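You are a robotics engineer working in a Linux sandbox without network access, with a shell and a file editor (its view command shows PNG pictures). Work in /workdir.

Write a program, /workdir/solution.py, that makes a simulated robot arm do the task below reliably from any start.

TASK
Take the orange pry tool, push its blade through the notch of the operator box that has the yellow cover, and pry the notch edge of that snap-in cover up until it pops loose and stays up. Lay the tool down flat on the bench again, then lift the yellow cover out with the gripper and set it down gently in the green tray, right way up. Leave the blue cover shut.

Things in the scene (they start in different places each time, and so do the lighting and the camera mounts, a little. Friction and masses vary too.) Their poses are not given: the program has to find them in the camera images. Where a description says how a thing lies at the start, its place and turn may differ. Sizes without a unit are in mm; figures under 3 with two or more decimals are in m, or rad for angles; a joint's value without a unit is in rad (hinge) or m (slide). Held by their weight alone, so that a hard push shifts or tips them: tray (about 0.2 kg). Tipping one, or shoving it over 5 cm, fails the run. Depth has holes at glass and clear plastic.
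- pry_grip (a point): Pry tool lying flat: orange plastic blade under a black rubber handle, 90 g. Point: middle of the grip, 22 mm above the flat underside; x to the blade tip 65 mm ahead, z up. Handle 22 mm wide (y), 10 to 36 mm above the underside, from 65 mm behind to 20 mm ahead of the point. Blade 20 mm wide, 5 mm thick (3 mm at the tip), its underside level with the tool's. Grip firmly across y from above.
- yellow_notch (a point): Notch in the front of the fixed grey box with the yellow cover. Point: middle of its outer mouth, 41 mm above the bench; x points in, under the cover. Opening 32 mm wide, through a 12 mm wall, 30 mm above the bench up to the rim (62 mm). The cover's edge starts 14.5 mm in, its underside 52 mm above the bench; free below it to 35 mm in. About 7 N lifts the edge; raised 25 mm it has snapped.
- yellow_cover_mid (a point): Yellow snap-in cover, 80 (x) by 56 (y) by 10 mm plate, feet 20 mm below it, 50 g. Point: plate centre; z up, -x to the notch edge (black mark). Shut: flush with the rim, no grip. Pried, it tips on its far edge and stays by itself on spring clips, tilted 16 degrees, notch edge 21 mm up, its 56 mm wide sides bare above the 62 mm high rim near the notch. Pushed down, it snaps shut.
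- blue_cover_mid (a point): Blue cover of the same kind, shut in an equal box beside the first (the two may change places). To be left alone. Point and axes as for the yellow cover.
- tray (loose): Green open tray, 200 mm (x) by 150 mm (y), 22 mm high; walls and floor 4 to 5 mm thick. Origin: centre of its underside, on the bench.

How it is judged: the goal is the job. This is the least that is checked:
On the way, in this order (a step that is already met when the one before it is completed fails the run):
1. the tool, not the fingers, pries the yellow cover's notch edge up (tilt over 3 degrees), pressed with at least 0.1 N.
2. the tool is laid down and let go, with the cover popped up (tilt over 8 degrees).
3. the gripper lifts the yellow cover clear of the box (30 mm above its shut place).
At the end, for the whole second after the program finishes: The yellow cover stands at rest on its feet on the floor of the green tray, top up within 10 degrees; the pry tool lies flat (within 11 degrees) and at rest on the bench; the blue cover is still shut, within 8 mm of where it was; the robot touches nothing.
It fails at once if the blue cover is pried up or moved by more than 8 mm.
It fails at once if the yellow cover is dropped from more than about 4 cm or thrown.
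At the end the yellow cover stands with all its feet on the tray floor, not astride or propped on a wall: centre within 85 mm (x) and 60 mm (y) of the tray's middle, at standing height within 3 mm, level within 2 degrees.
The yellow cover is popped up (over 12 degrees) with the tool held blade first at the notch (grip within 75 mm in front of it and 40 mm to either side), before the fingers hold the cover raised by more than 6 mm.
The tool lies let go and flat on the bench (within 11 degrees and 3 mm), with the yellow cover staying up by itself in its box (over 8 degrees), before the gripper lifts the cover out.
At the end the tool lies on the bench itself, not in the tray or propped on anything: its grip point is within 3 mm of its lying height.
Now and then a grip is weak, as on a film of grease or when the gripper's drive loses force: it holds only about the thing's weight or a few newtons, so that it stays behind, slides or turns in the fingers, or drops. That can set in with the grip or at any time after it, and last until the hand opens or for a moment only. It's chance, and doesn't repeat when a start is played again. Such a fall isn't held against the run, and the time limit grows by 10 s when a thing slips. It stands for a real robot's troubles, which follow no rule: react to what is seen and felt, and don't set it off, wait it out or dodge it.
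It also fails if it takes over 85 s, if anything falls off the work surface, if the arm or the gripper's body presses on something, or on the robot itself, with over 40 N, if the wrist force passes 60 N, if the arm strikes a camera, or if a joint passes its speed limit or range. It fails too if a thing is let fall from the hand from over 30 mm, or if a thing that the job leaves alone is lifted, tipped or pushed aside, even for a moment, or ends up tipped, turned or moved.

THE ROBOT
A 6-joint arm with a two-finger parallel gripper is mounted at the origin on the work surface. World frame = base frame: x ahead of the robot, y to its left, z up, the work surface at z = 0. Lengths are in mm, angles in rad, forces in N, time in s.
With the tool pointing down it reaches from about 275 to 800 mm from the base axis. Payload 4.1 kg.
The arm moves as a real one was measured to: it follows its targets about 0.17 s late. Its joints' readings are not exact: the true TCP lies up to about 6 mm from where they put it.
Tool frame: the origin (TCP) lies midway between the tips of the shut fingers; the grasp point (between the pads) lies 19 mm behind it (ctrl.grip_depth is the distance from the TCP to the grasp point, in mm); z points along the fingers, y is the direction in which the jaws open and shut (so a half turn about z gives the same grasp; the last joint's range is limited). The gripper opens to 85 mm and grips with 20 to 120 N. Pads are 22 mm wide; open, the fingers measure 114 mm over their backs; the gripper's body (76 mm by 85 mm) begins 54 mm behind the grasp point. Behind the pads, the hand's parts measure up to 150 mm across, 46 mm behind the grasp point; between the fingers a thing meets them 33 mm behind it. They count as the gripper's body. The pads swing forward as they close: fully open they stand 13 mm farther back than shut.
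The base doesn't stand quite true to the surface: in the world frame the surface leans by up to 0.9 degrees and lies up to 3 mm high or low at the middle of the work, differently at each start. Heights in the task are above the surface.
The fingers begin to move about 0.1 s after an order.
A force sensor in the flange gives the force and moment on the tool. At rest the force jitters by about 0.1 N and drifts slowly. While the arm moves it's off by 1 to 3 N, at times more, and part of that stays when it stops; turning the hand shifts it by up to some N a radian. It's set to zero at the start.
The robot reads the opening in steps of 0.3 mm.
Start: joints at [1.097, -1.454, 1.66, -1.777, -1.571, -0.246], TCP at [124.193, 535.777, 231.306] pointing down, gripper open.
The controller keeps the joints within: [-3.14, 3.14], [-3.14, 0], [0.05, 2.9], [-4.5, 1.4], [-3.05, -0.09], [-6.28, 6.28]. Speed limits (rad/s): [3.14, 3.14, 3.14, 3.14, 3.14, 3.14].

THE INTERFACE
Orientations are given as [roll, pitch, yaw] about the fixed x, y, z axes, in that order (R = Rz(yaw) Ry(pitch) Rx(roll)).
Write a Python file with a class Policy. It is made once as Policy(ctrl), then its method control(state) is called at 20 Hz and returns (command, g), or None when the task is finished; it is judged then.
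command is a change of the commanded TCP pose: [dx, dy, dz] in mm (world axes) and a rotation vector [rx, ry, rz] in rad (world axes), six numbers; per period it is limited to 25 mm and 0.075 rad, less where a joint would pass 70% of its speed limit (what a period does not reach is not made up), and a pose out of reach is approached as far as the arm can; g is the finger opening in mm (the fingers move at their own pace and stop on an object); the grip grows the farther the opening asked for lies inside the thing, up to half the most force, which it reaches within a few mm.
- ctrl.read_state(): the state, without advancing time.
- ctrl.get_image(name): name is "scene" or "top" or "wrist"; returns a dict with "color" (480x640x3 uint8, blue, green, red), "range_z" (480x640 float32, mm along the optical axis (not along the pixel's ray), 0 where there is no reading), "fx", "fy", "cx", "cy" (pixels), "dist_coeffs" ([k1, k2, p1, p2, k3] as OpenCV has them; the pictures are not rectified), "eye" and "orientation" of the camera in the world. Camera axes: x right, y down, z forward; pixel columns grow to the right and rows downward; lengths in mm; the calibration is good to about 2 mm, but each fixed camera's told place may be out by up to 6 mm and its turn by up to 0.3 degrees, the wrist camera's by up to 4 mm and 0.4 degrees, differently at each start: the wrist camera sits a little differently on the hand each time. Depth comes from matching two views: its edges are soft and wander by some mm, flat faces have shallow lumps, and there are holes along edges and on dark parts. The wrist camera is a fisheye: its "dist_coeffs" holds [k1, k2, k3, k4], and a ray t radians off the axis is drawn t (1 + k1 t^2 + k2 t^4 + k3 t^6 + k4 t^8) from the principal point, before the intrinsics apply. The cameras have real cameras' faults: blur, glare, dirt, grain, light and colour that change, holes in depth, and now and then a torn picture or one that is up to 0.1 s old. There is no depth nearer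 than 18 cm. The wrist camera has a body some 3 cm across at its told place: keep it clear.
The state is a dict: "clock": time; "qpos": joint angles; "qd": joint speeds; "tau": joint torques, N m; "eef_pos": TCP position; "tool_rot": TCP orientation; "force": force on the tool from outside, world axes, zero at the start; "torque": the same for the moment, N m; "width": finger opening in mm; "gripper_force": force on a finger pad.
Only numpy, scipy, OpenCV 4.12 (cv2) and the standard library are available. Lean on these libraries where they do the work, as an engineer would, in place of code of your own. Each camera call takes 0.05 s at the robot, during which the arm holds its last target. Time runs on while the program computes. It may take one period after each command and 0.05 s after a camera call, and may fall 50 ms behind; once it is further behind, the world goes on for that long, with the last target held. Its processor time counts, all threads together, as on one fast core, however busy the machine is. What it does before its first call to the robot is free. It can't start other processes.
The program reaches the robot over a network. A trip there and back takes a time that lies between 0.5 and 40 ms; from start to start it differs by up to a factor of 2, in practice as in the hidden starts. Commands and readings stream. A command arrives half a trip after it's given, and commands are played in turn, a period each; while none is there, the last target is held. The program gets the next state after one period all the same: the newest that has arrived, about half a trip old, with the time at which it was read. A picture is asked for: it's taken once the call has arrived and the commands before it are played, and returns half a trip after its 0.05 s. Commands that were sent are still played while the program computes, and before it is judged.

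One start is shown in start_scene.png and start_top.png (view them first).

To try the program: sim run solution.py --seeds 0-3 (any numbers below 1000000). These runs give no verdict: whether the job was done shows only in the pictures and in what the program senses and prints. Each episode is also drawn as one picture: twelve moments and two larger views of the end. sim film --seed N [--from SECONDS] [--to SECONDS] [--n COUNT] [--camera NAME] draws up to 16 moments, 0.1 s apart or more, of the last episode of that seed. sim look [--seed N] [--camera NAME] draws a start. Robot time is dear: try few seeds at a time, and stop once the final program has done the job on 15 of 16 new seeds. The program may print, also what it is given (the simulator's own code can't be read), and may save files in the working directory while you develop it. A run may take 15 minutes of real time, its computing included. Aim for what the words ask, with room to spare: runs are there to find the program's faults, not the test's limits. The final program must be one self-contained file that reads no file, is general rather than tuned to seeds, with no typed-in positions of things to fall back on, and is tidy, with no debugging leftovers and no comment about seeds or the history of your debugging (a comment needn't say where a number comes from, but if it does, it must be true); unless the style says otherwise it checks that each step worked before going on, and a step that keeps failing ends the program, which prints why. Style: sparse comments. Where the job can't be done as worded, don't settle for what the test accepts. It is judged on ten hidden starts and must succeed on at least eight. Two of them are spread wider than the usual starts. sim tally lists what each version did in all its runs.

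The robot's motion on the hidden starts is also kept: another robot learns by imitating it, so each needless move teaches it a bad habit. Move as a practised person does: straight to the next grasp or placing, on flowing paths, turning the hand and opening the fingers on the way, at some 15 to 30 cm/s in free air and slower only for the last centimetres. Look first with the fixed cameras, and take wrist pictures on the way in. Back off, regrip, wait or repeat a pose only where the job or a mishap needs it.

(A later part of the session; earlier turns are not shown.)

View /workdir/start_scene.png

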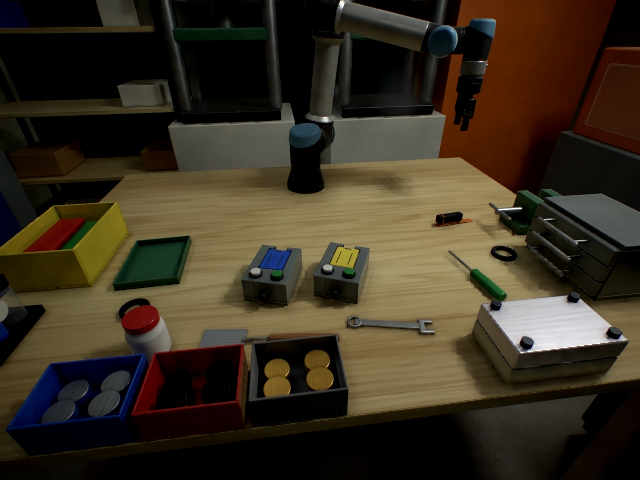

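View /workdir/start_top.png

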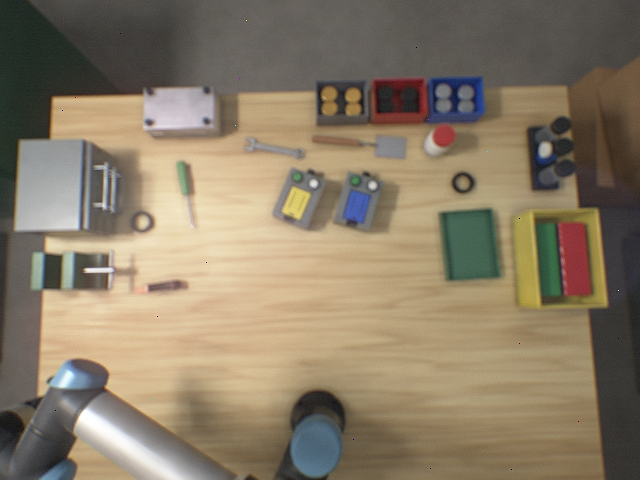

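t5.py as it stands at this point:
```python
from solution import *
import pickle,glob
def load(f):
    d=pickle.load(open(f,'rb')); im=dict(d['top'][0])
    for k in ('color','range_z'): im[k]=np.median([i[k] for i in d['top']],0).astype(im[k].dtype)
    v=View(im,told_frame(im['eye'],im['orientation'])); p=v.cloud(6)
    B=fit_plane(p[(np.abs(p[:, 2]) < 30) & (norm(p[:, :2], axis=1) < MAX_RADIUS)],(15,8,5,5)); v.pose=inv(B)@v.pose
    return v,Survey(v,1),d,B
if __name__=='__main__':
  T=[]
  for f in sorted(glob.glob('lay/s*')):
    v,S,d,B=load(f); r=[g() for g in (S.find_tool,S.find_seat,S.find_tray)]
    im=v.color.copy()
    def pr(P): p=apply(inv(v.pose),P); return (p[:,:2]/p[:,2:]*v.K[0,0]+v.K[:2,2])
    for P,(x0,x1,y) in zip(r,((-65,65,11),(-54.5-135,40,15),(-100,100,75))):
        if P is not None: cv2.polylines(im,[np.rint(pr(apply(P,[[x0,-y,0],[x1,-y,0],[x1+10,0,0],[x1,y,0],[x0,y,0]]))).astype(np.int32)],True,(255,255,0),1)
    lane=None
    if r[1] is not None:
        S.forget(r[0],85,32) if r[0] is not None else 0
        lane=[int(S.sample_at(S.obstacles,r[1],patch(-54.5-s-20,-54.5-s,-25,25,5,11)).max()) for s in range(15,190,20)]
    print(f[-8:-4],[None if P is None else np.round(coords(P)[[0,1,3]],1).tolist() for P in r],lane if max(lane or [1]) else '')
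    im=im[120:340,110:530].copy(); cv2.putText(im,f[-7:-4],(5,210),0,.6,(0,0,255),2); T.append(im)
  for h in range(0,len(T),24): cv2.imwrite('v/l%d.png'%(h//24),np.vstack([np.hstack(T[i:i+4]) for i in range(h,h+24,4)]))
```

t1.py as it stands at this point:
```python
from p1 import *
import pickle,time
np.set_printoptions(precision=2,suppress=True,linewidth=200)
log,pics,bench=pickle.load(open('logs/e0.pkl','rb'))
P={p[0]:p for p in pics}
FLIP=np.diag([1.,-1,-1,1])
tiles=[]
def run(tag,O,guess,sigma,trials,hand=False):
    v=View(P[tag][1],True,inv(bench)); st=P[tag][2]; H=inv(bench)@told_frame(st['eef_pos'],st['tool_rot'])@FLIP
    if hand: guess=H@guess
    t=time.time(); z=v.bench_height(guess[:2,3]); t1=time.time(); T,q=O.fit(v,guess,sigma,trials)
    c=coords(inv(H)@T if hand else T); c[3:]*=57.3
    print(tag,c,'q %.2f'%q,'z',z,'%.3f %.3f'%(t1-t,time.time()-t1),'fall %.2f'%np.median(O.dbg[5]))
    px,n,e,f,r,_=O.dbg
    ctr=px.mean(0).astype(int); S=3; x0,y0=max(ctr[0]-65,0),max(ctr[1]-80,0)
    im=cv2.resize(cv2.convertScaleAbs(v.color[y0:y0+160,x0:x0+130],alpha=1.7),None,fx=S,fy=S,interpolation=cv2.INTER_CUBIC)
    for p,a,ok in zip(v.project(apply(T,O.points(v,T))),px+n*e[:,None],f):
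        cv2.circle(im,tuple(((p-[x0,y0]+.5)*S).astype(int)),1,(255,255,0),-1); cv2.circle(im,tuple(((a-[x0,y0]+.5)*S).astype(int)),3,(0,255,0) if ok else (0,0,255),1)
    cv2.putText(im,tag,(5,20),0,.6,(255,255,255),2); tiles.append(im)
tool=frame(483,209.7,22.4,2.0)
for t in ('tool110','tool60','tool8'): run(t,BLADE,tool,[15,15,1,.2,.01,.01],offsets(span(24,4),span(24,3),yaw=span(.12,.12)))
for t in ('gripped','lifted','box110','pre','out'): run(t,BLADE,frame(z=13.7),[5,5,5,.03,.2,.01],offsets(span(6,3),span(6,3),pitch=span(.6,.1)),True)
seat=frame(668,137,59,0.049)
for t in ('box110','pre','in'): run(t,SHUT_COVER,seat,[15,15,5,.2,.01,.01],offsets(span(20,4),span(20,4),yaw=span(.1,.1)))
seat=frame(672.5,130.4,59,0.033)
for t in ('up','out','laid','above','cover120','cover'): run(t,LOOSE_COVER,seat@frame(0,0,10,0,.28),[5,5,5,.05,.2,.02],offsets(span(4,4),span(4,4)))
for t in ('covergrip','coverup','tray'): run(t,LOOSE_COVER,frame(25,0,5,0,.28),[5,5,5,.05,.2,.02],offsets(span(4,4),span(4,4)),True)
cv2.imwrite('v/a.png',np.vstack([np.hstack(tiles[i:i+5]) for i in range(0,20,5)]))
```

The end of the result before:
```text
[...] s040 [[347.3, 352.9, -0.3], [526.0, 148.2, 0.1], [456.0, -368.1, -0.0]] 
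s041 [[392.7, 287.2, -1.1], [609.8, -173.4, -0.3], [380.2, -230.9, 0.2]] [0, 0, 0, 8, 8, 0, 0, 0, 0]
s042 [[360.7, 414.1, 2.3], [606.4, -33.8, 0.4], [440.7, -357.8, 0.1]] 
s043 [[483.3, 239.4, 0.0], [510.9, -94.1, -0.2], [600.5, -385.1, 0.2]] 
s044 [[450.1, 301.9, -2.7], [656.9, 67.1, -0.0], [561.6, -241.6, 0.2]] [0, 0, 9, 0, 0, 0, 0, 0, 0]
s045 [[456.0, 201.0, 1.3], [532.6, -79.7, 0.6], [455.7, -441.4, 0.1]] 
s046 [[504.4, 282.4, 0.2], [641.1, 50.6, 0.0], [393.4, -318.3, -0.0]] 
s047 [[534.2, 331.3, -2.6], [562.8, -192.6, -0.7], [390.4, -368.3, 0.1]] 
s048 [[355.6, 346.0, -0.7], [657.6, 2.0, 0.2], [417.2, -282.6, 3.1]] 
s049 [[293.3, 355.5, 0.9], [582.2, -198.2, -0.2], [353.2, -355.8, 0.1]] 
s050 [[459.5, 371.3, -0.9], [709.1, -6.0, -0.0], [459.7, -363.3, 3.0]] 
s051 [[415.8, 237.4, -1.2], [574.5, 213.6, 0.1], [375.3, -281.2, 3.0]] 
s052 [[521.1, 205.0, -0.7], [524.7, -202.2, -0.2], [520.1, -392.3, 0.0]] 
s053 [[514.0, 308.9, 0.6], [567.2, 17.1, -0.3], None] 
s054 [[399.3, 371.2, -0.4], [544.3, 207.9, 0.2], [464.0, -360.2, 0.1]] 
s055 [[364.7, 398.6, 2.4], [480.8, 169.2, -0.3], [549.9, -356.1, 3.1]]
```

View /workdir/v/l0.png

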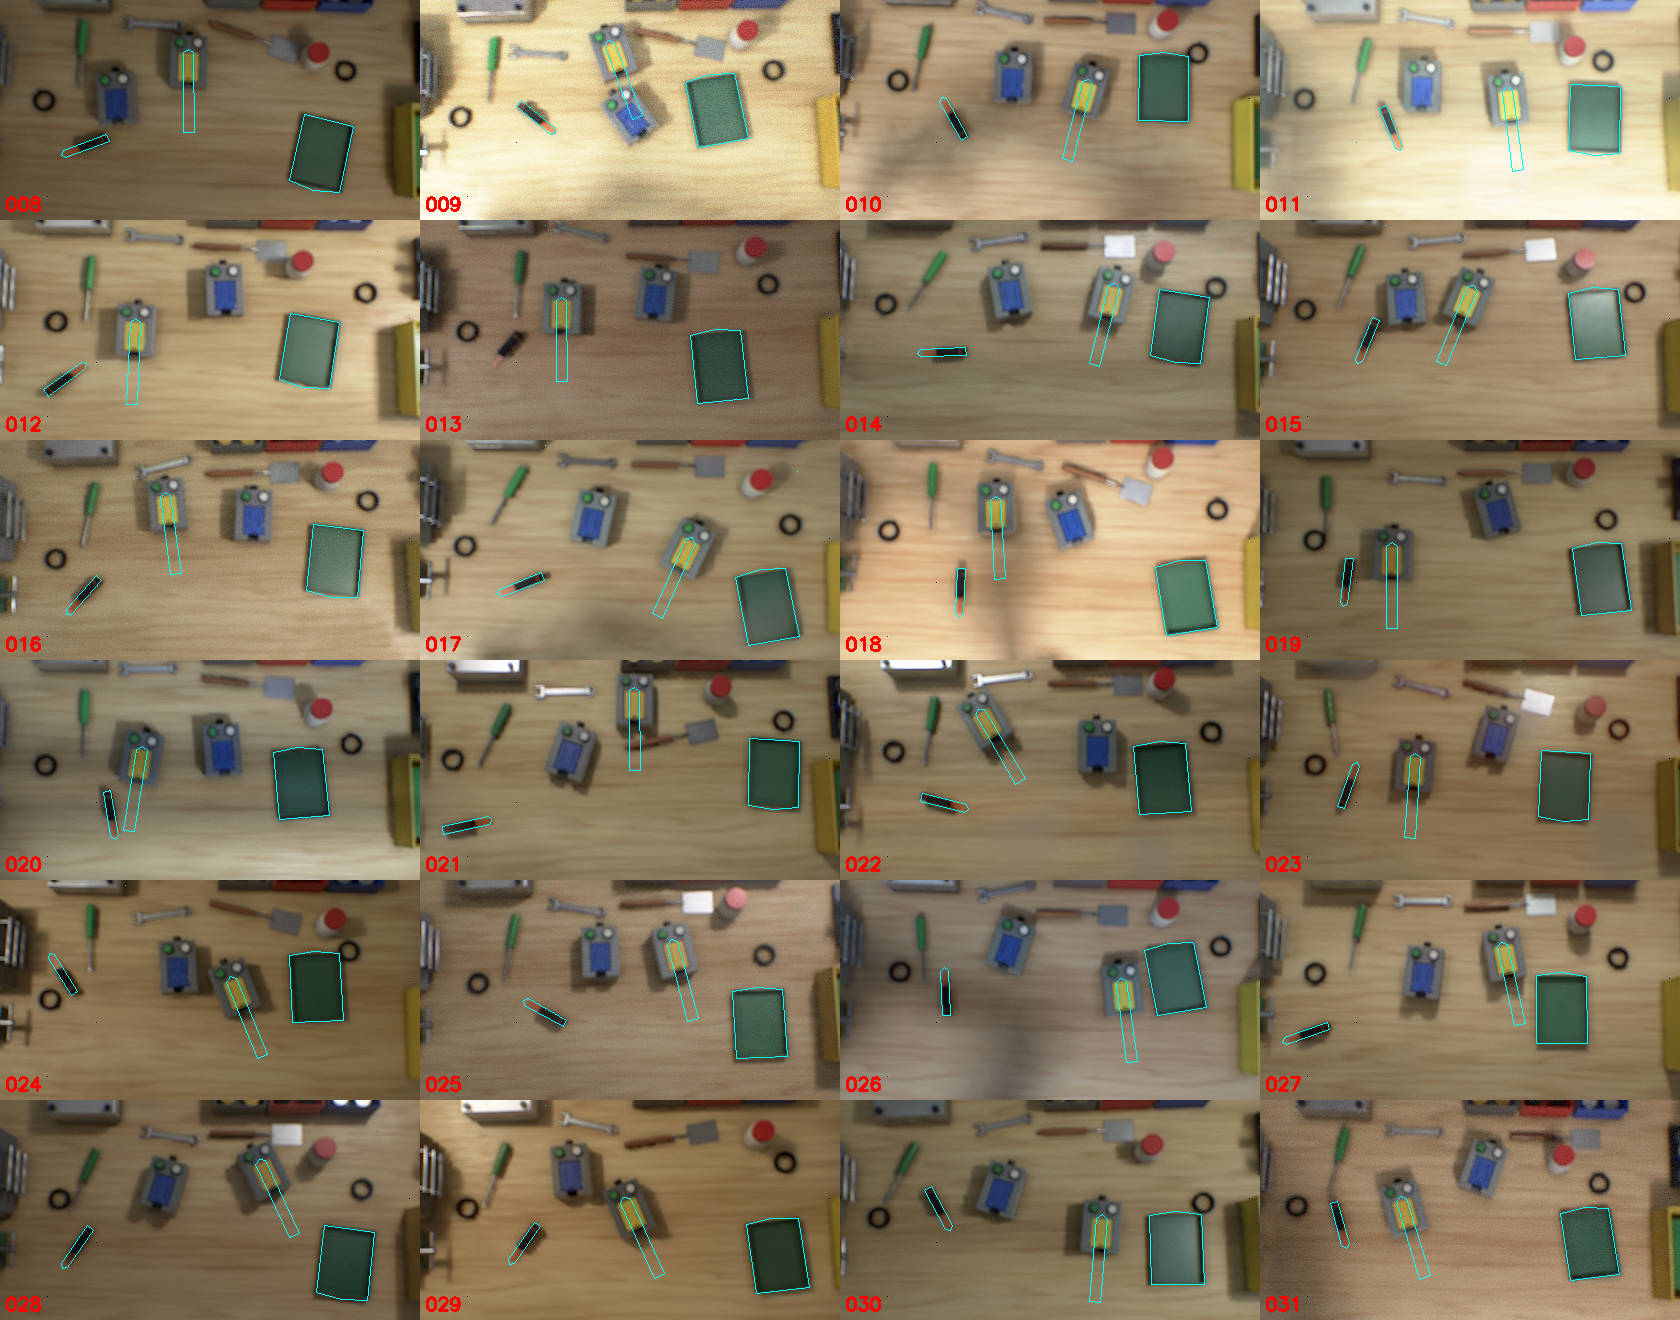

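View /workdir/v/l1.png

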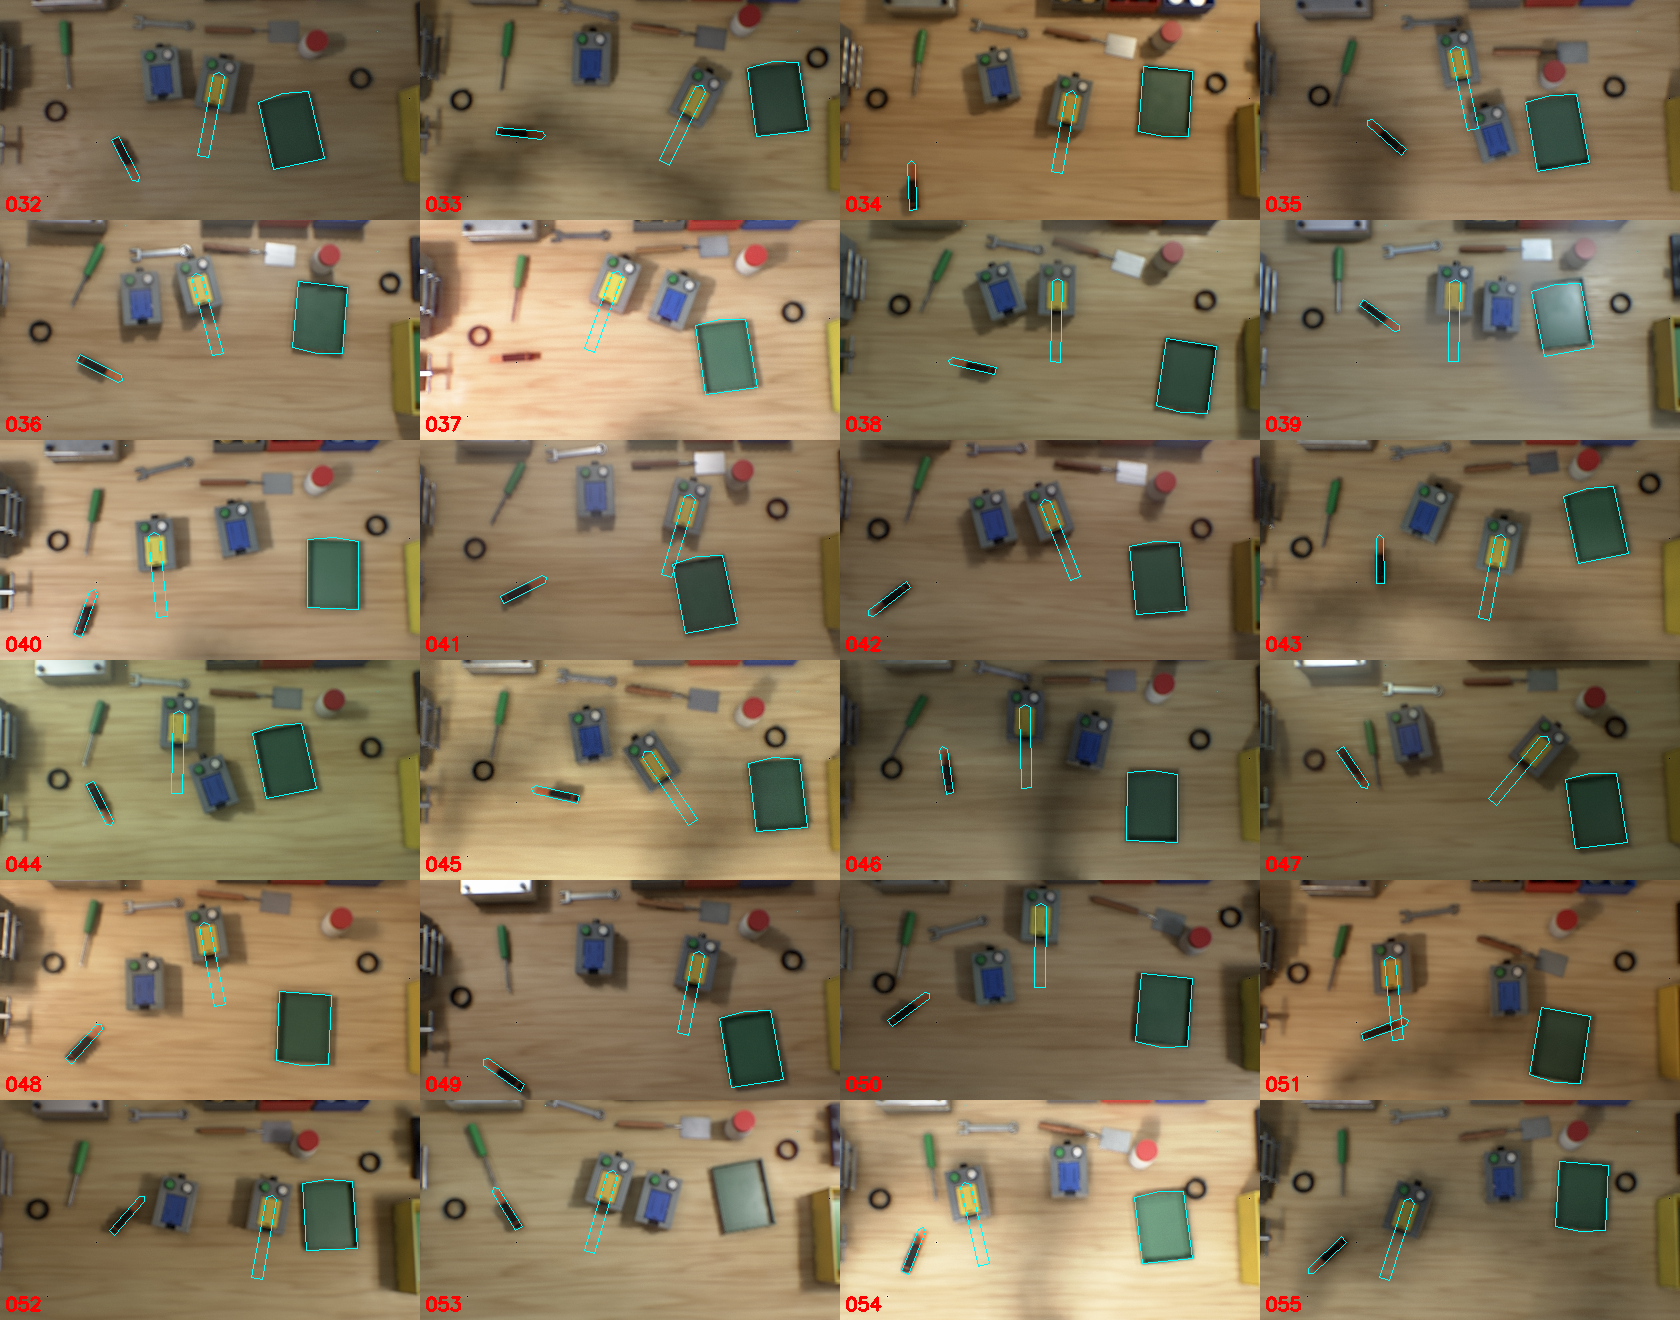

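```bash
cd /workdir; cat > t6.py <<'E'
from t5 import *
rows=[]
for n,(x,y) in (('013',(470,340)),('037',(440,330)),('053',(590,-330)),('039',(559,-308)),('009',(610,0))):
    v,S,d,B=load(f'lay/s{n}.pkl'); i,j=((np.array([x,y])-S.origin)/4).astype(int); w=40
    cm=lambda g,a,b: cv2.resize(cv2.applyColorMap((ramp(g[i-w:i+w,j-w:j+w],a,b)*255).astype(np.uint8),cv2.COLORMAP_TURBO)[::-1,::-1],None,fx=4,fy=4,interpolation=0)
    rows.append(np.hstack([cm(S.height,-10,40 if n!='009' else 90),cm(S.shade,-1.5,.5),cm(S.red,-.4,.4),cm(S.yellow,-.4,.4),cm(S.obstacles,0,90)]))
cv2.imwrite('v/a.png',np.vstack(rows))
log,pics,bench=pickle.load(open('logs/e0.pkl','rb'))
for p in pics:
  if p[0] in('box110','tray','coverup'):
    im=p[1]; v=View(im,inv(bench)@told_frame(im['eye'],im['orientation']),True); P=apply(inv(frame(672.7,130.4,2,0.015)),v.cloud(1))
    m=(abs(P[:,1])<56)&(P[:,0]>45)&(P[:,0]<100); print(p[0],m.sum(),np.nanpercentile(P[m,2],[50,90,97,99.5]) if m.sum() else '')
v,S,d,B=load('lay/s009.pkl'); im=d['wrist']; W=Survey(View(im,inv(B)@told_frame(im['eye'],im['orientation']),True),1)
seat=S.find_seat(); np.set_printoptions(linewidth=200)
print(S.sample_at(S.height,seat,patch(-54.5,-154.5,40,-40,21,11)).reshape(21,11).astype(int))
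print(S.sample_at(S.height,seat,patch(30,120,60,-60,16,21)).reshape(16,21).astype(int))
E
python3 t6.py
```

View /workdir/v/a.png

```text
box110 1676 [62.98305592 65.73199383 67.45717083 68.31615367]
coverup 5858 [63.49850044 73.855389   74.64732846 75.28983593]
tray 775 [58.337517   68.00060807 71.00507956 72.06830342]
[[41 46 28 16 10  7 12 21 42 47 29]
 [19 12 13  7  2  1  5  9 20 30 14]
 [-1  1  3  1  0  0  0  1  3  0  0]
 [ 0  0  0  0  0  1  3  1  0  0 -1]
 [ 5  3  3  1  2  5 10  4  1  0  0]
 [ 9  9  2  4  5 14 16 10  3  0  0]
 [15 24  7  9 23 25 27 13  6  0  0]
 [30 25 20 16 34 39 44 19  6  2  0]
 [39 35 30 43 50 52 56 44  7  3  0]
 [48 45 41 53 60 60 57 45  8  2  1]
 [54 54 59 63 66 67 62 48 19  4  1]
 [58 59 60 65 70 68 61 49 39  6  2]
 [61 60 63 67 71 69 64 56 26  4  0]
 [62 60 62 66 69 68 63 59 36 10  0]
 [63 61 61 64 67 67 63 56 26  8  0]
 [63 61 61 62 64 63 63 59 50 12  0]
 [64 61 60 61 62 60 62 58 45 17  1]
 [62 60 61 60 60 59 61 60 51 12  3]
 [61 60 60 60 59 60 61 61 54 32  4]
 [59 57 59 60 62 60 60 61 50 23  3]
 [57 58 58 60 63 60 59 61 56 31  5]]
[[-1 14 39 55 58 56 56 58 59 59 60 60 60 60 60 59 60 61 56 47  9]
 [ 0  5 50 57 59 57 58 59 58 58 59 60 60 59 60 60 61 60 57 39 23]
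 [ 0 11 38 58 59 59 59 58 58 59 59 60 60 59 60 60 61 61 56 45 17]
 [ 0  7 41 57 59 62 61 61 60 60 60 60 61 62 61 63 62 61 59 41 26]
 [ 0 10 40 58 63 64 67 64 62 61 61 60 62 65 67 65 67 64 59 52 17]
 [ 0  5 50 60 62 70 69 68 64 62 62 62 63 67 69 70 70 65 63 53 36]
 [ 0 13 40 60 64 68 71 71 67 63 62 64 64 68 70 70 67 66 61 58 29]
 [ 0  6 46 58 62 67 70 69 67 62 61 63 63 66 69 69 67 63 60 56 39]
 [ 0  9 32 57 61 63 68 66 65 62 62 62 62 64 65 64 63 57 58 52 36]
 [ 0  4 37 49 54 60 57 60 56 59 56 58 57 58 55 57 52 52 44 47 35]
 [ 0  6 20 43 49 47 50 46 51 49 51 49 48 44 46 46 47 40 42 36 34]
 [ 1  3 24 36 35 40 38 38 33 43 41 41 37 35 32 35 32 31 20 34  9]
 [ 1  4  8 22 27 23 29 23 27 26 36 33 33 22 23 19 23 16  9  7  6]
 [ 1  3  8 12 10 15 12 16 11 23 22 27 22 17 14 12 14  8  9  6  6]
 [ 1  2  2  7  5  6  7  8  7 12 16 19 13 10  5  6  3  3  2  3  1]
 [ 1  1  2  2  2  1  1  1  2  6 10  7 10  3  3  2  1 -1  0  0  0]]
```

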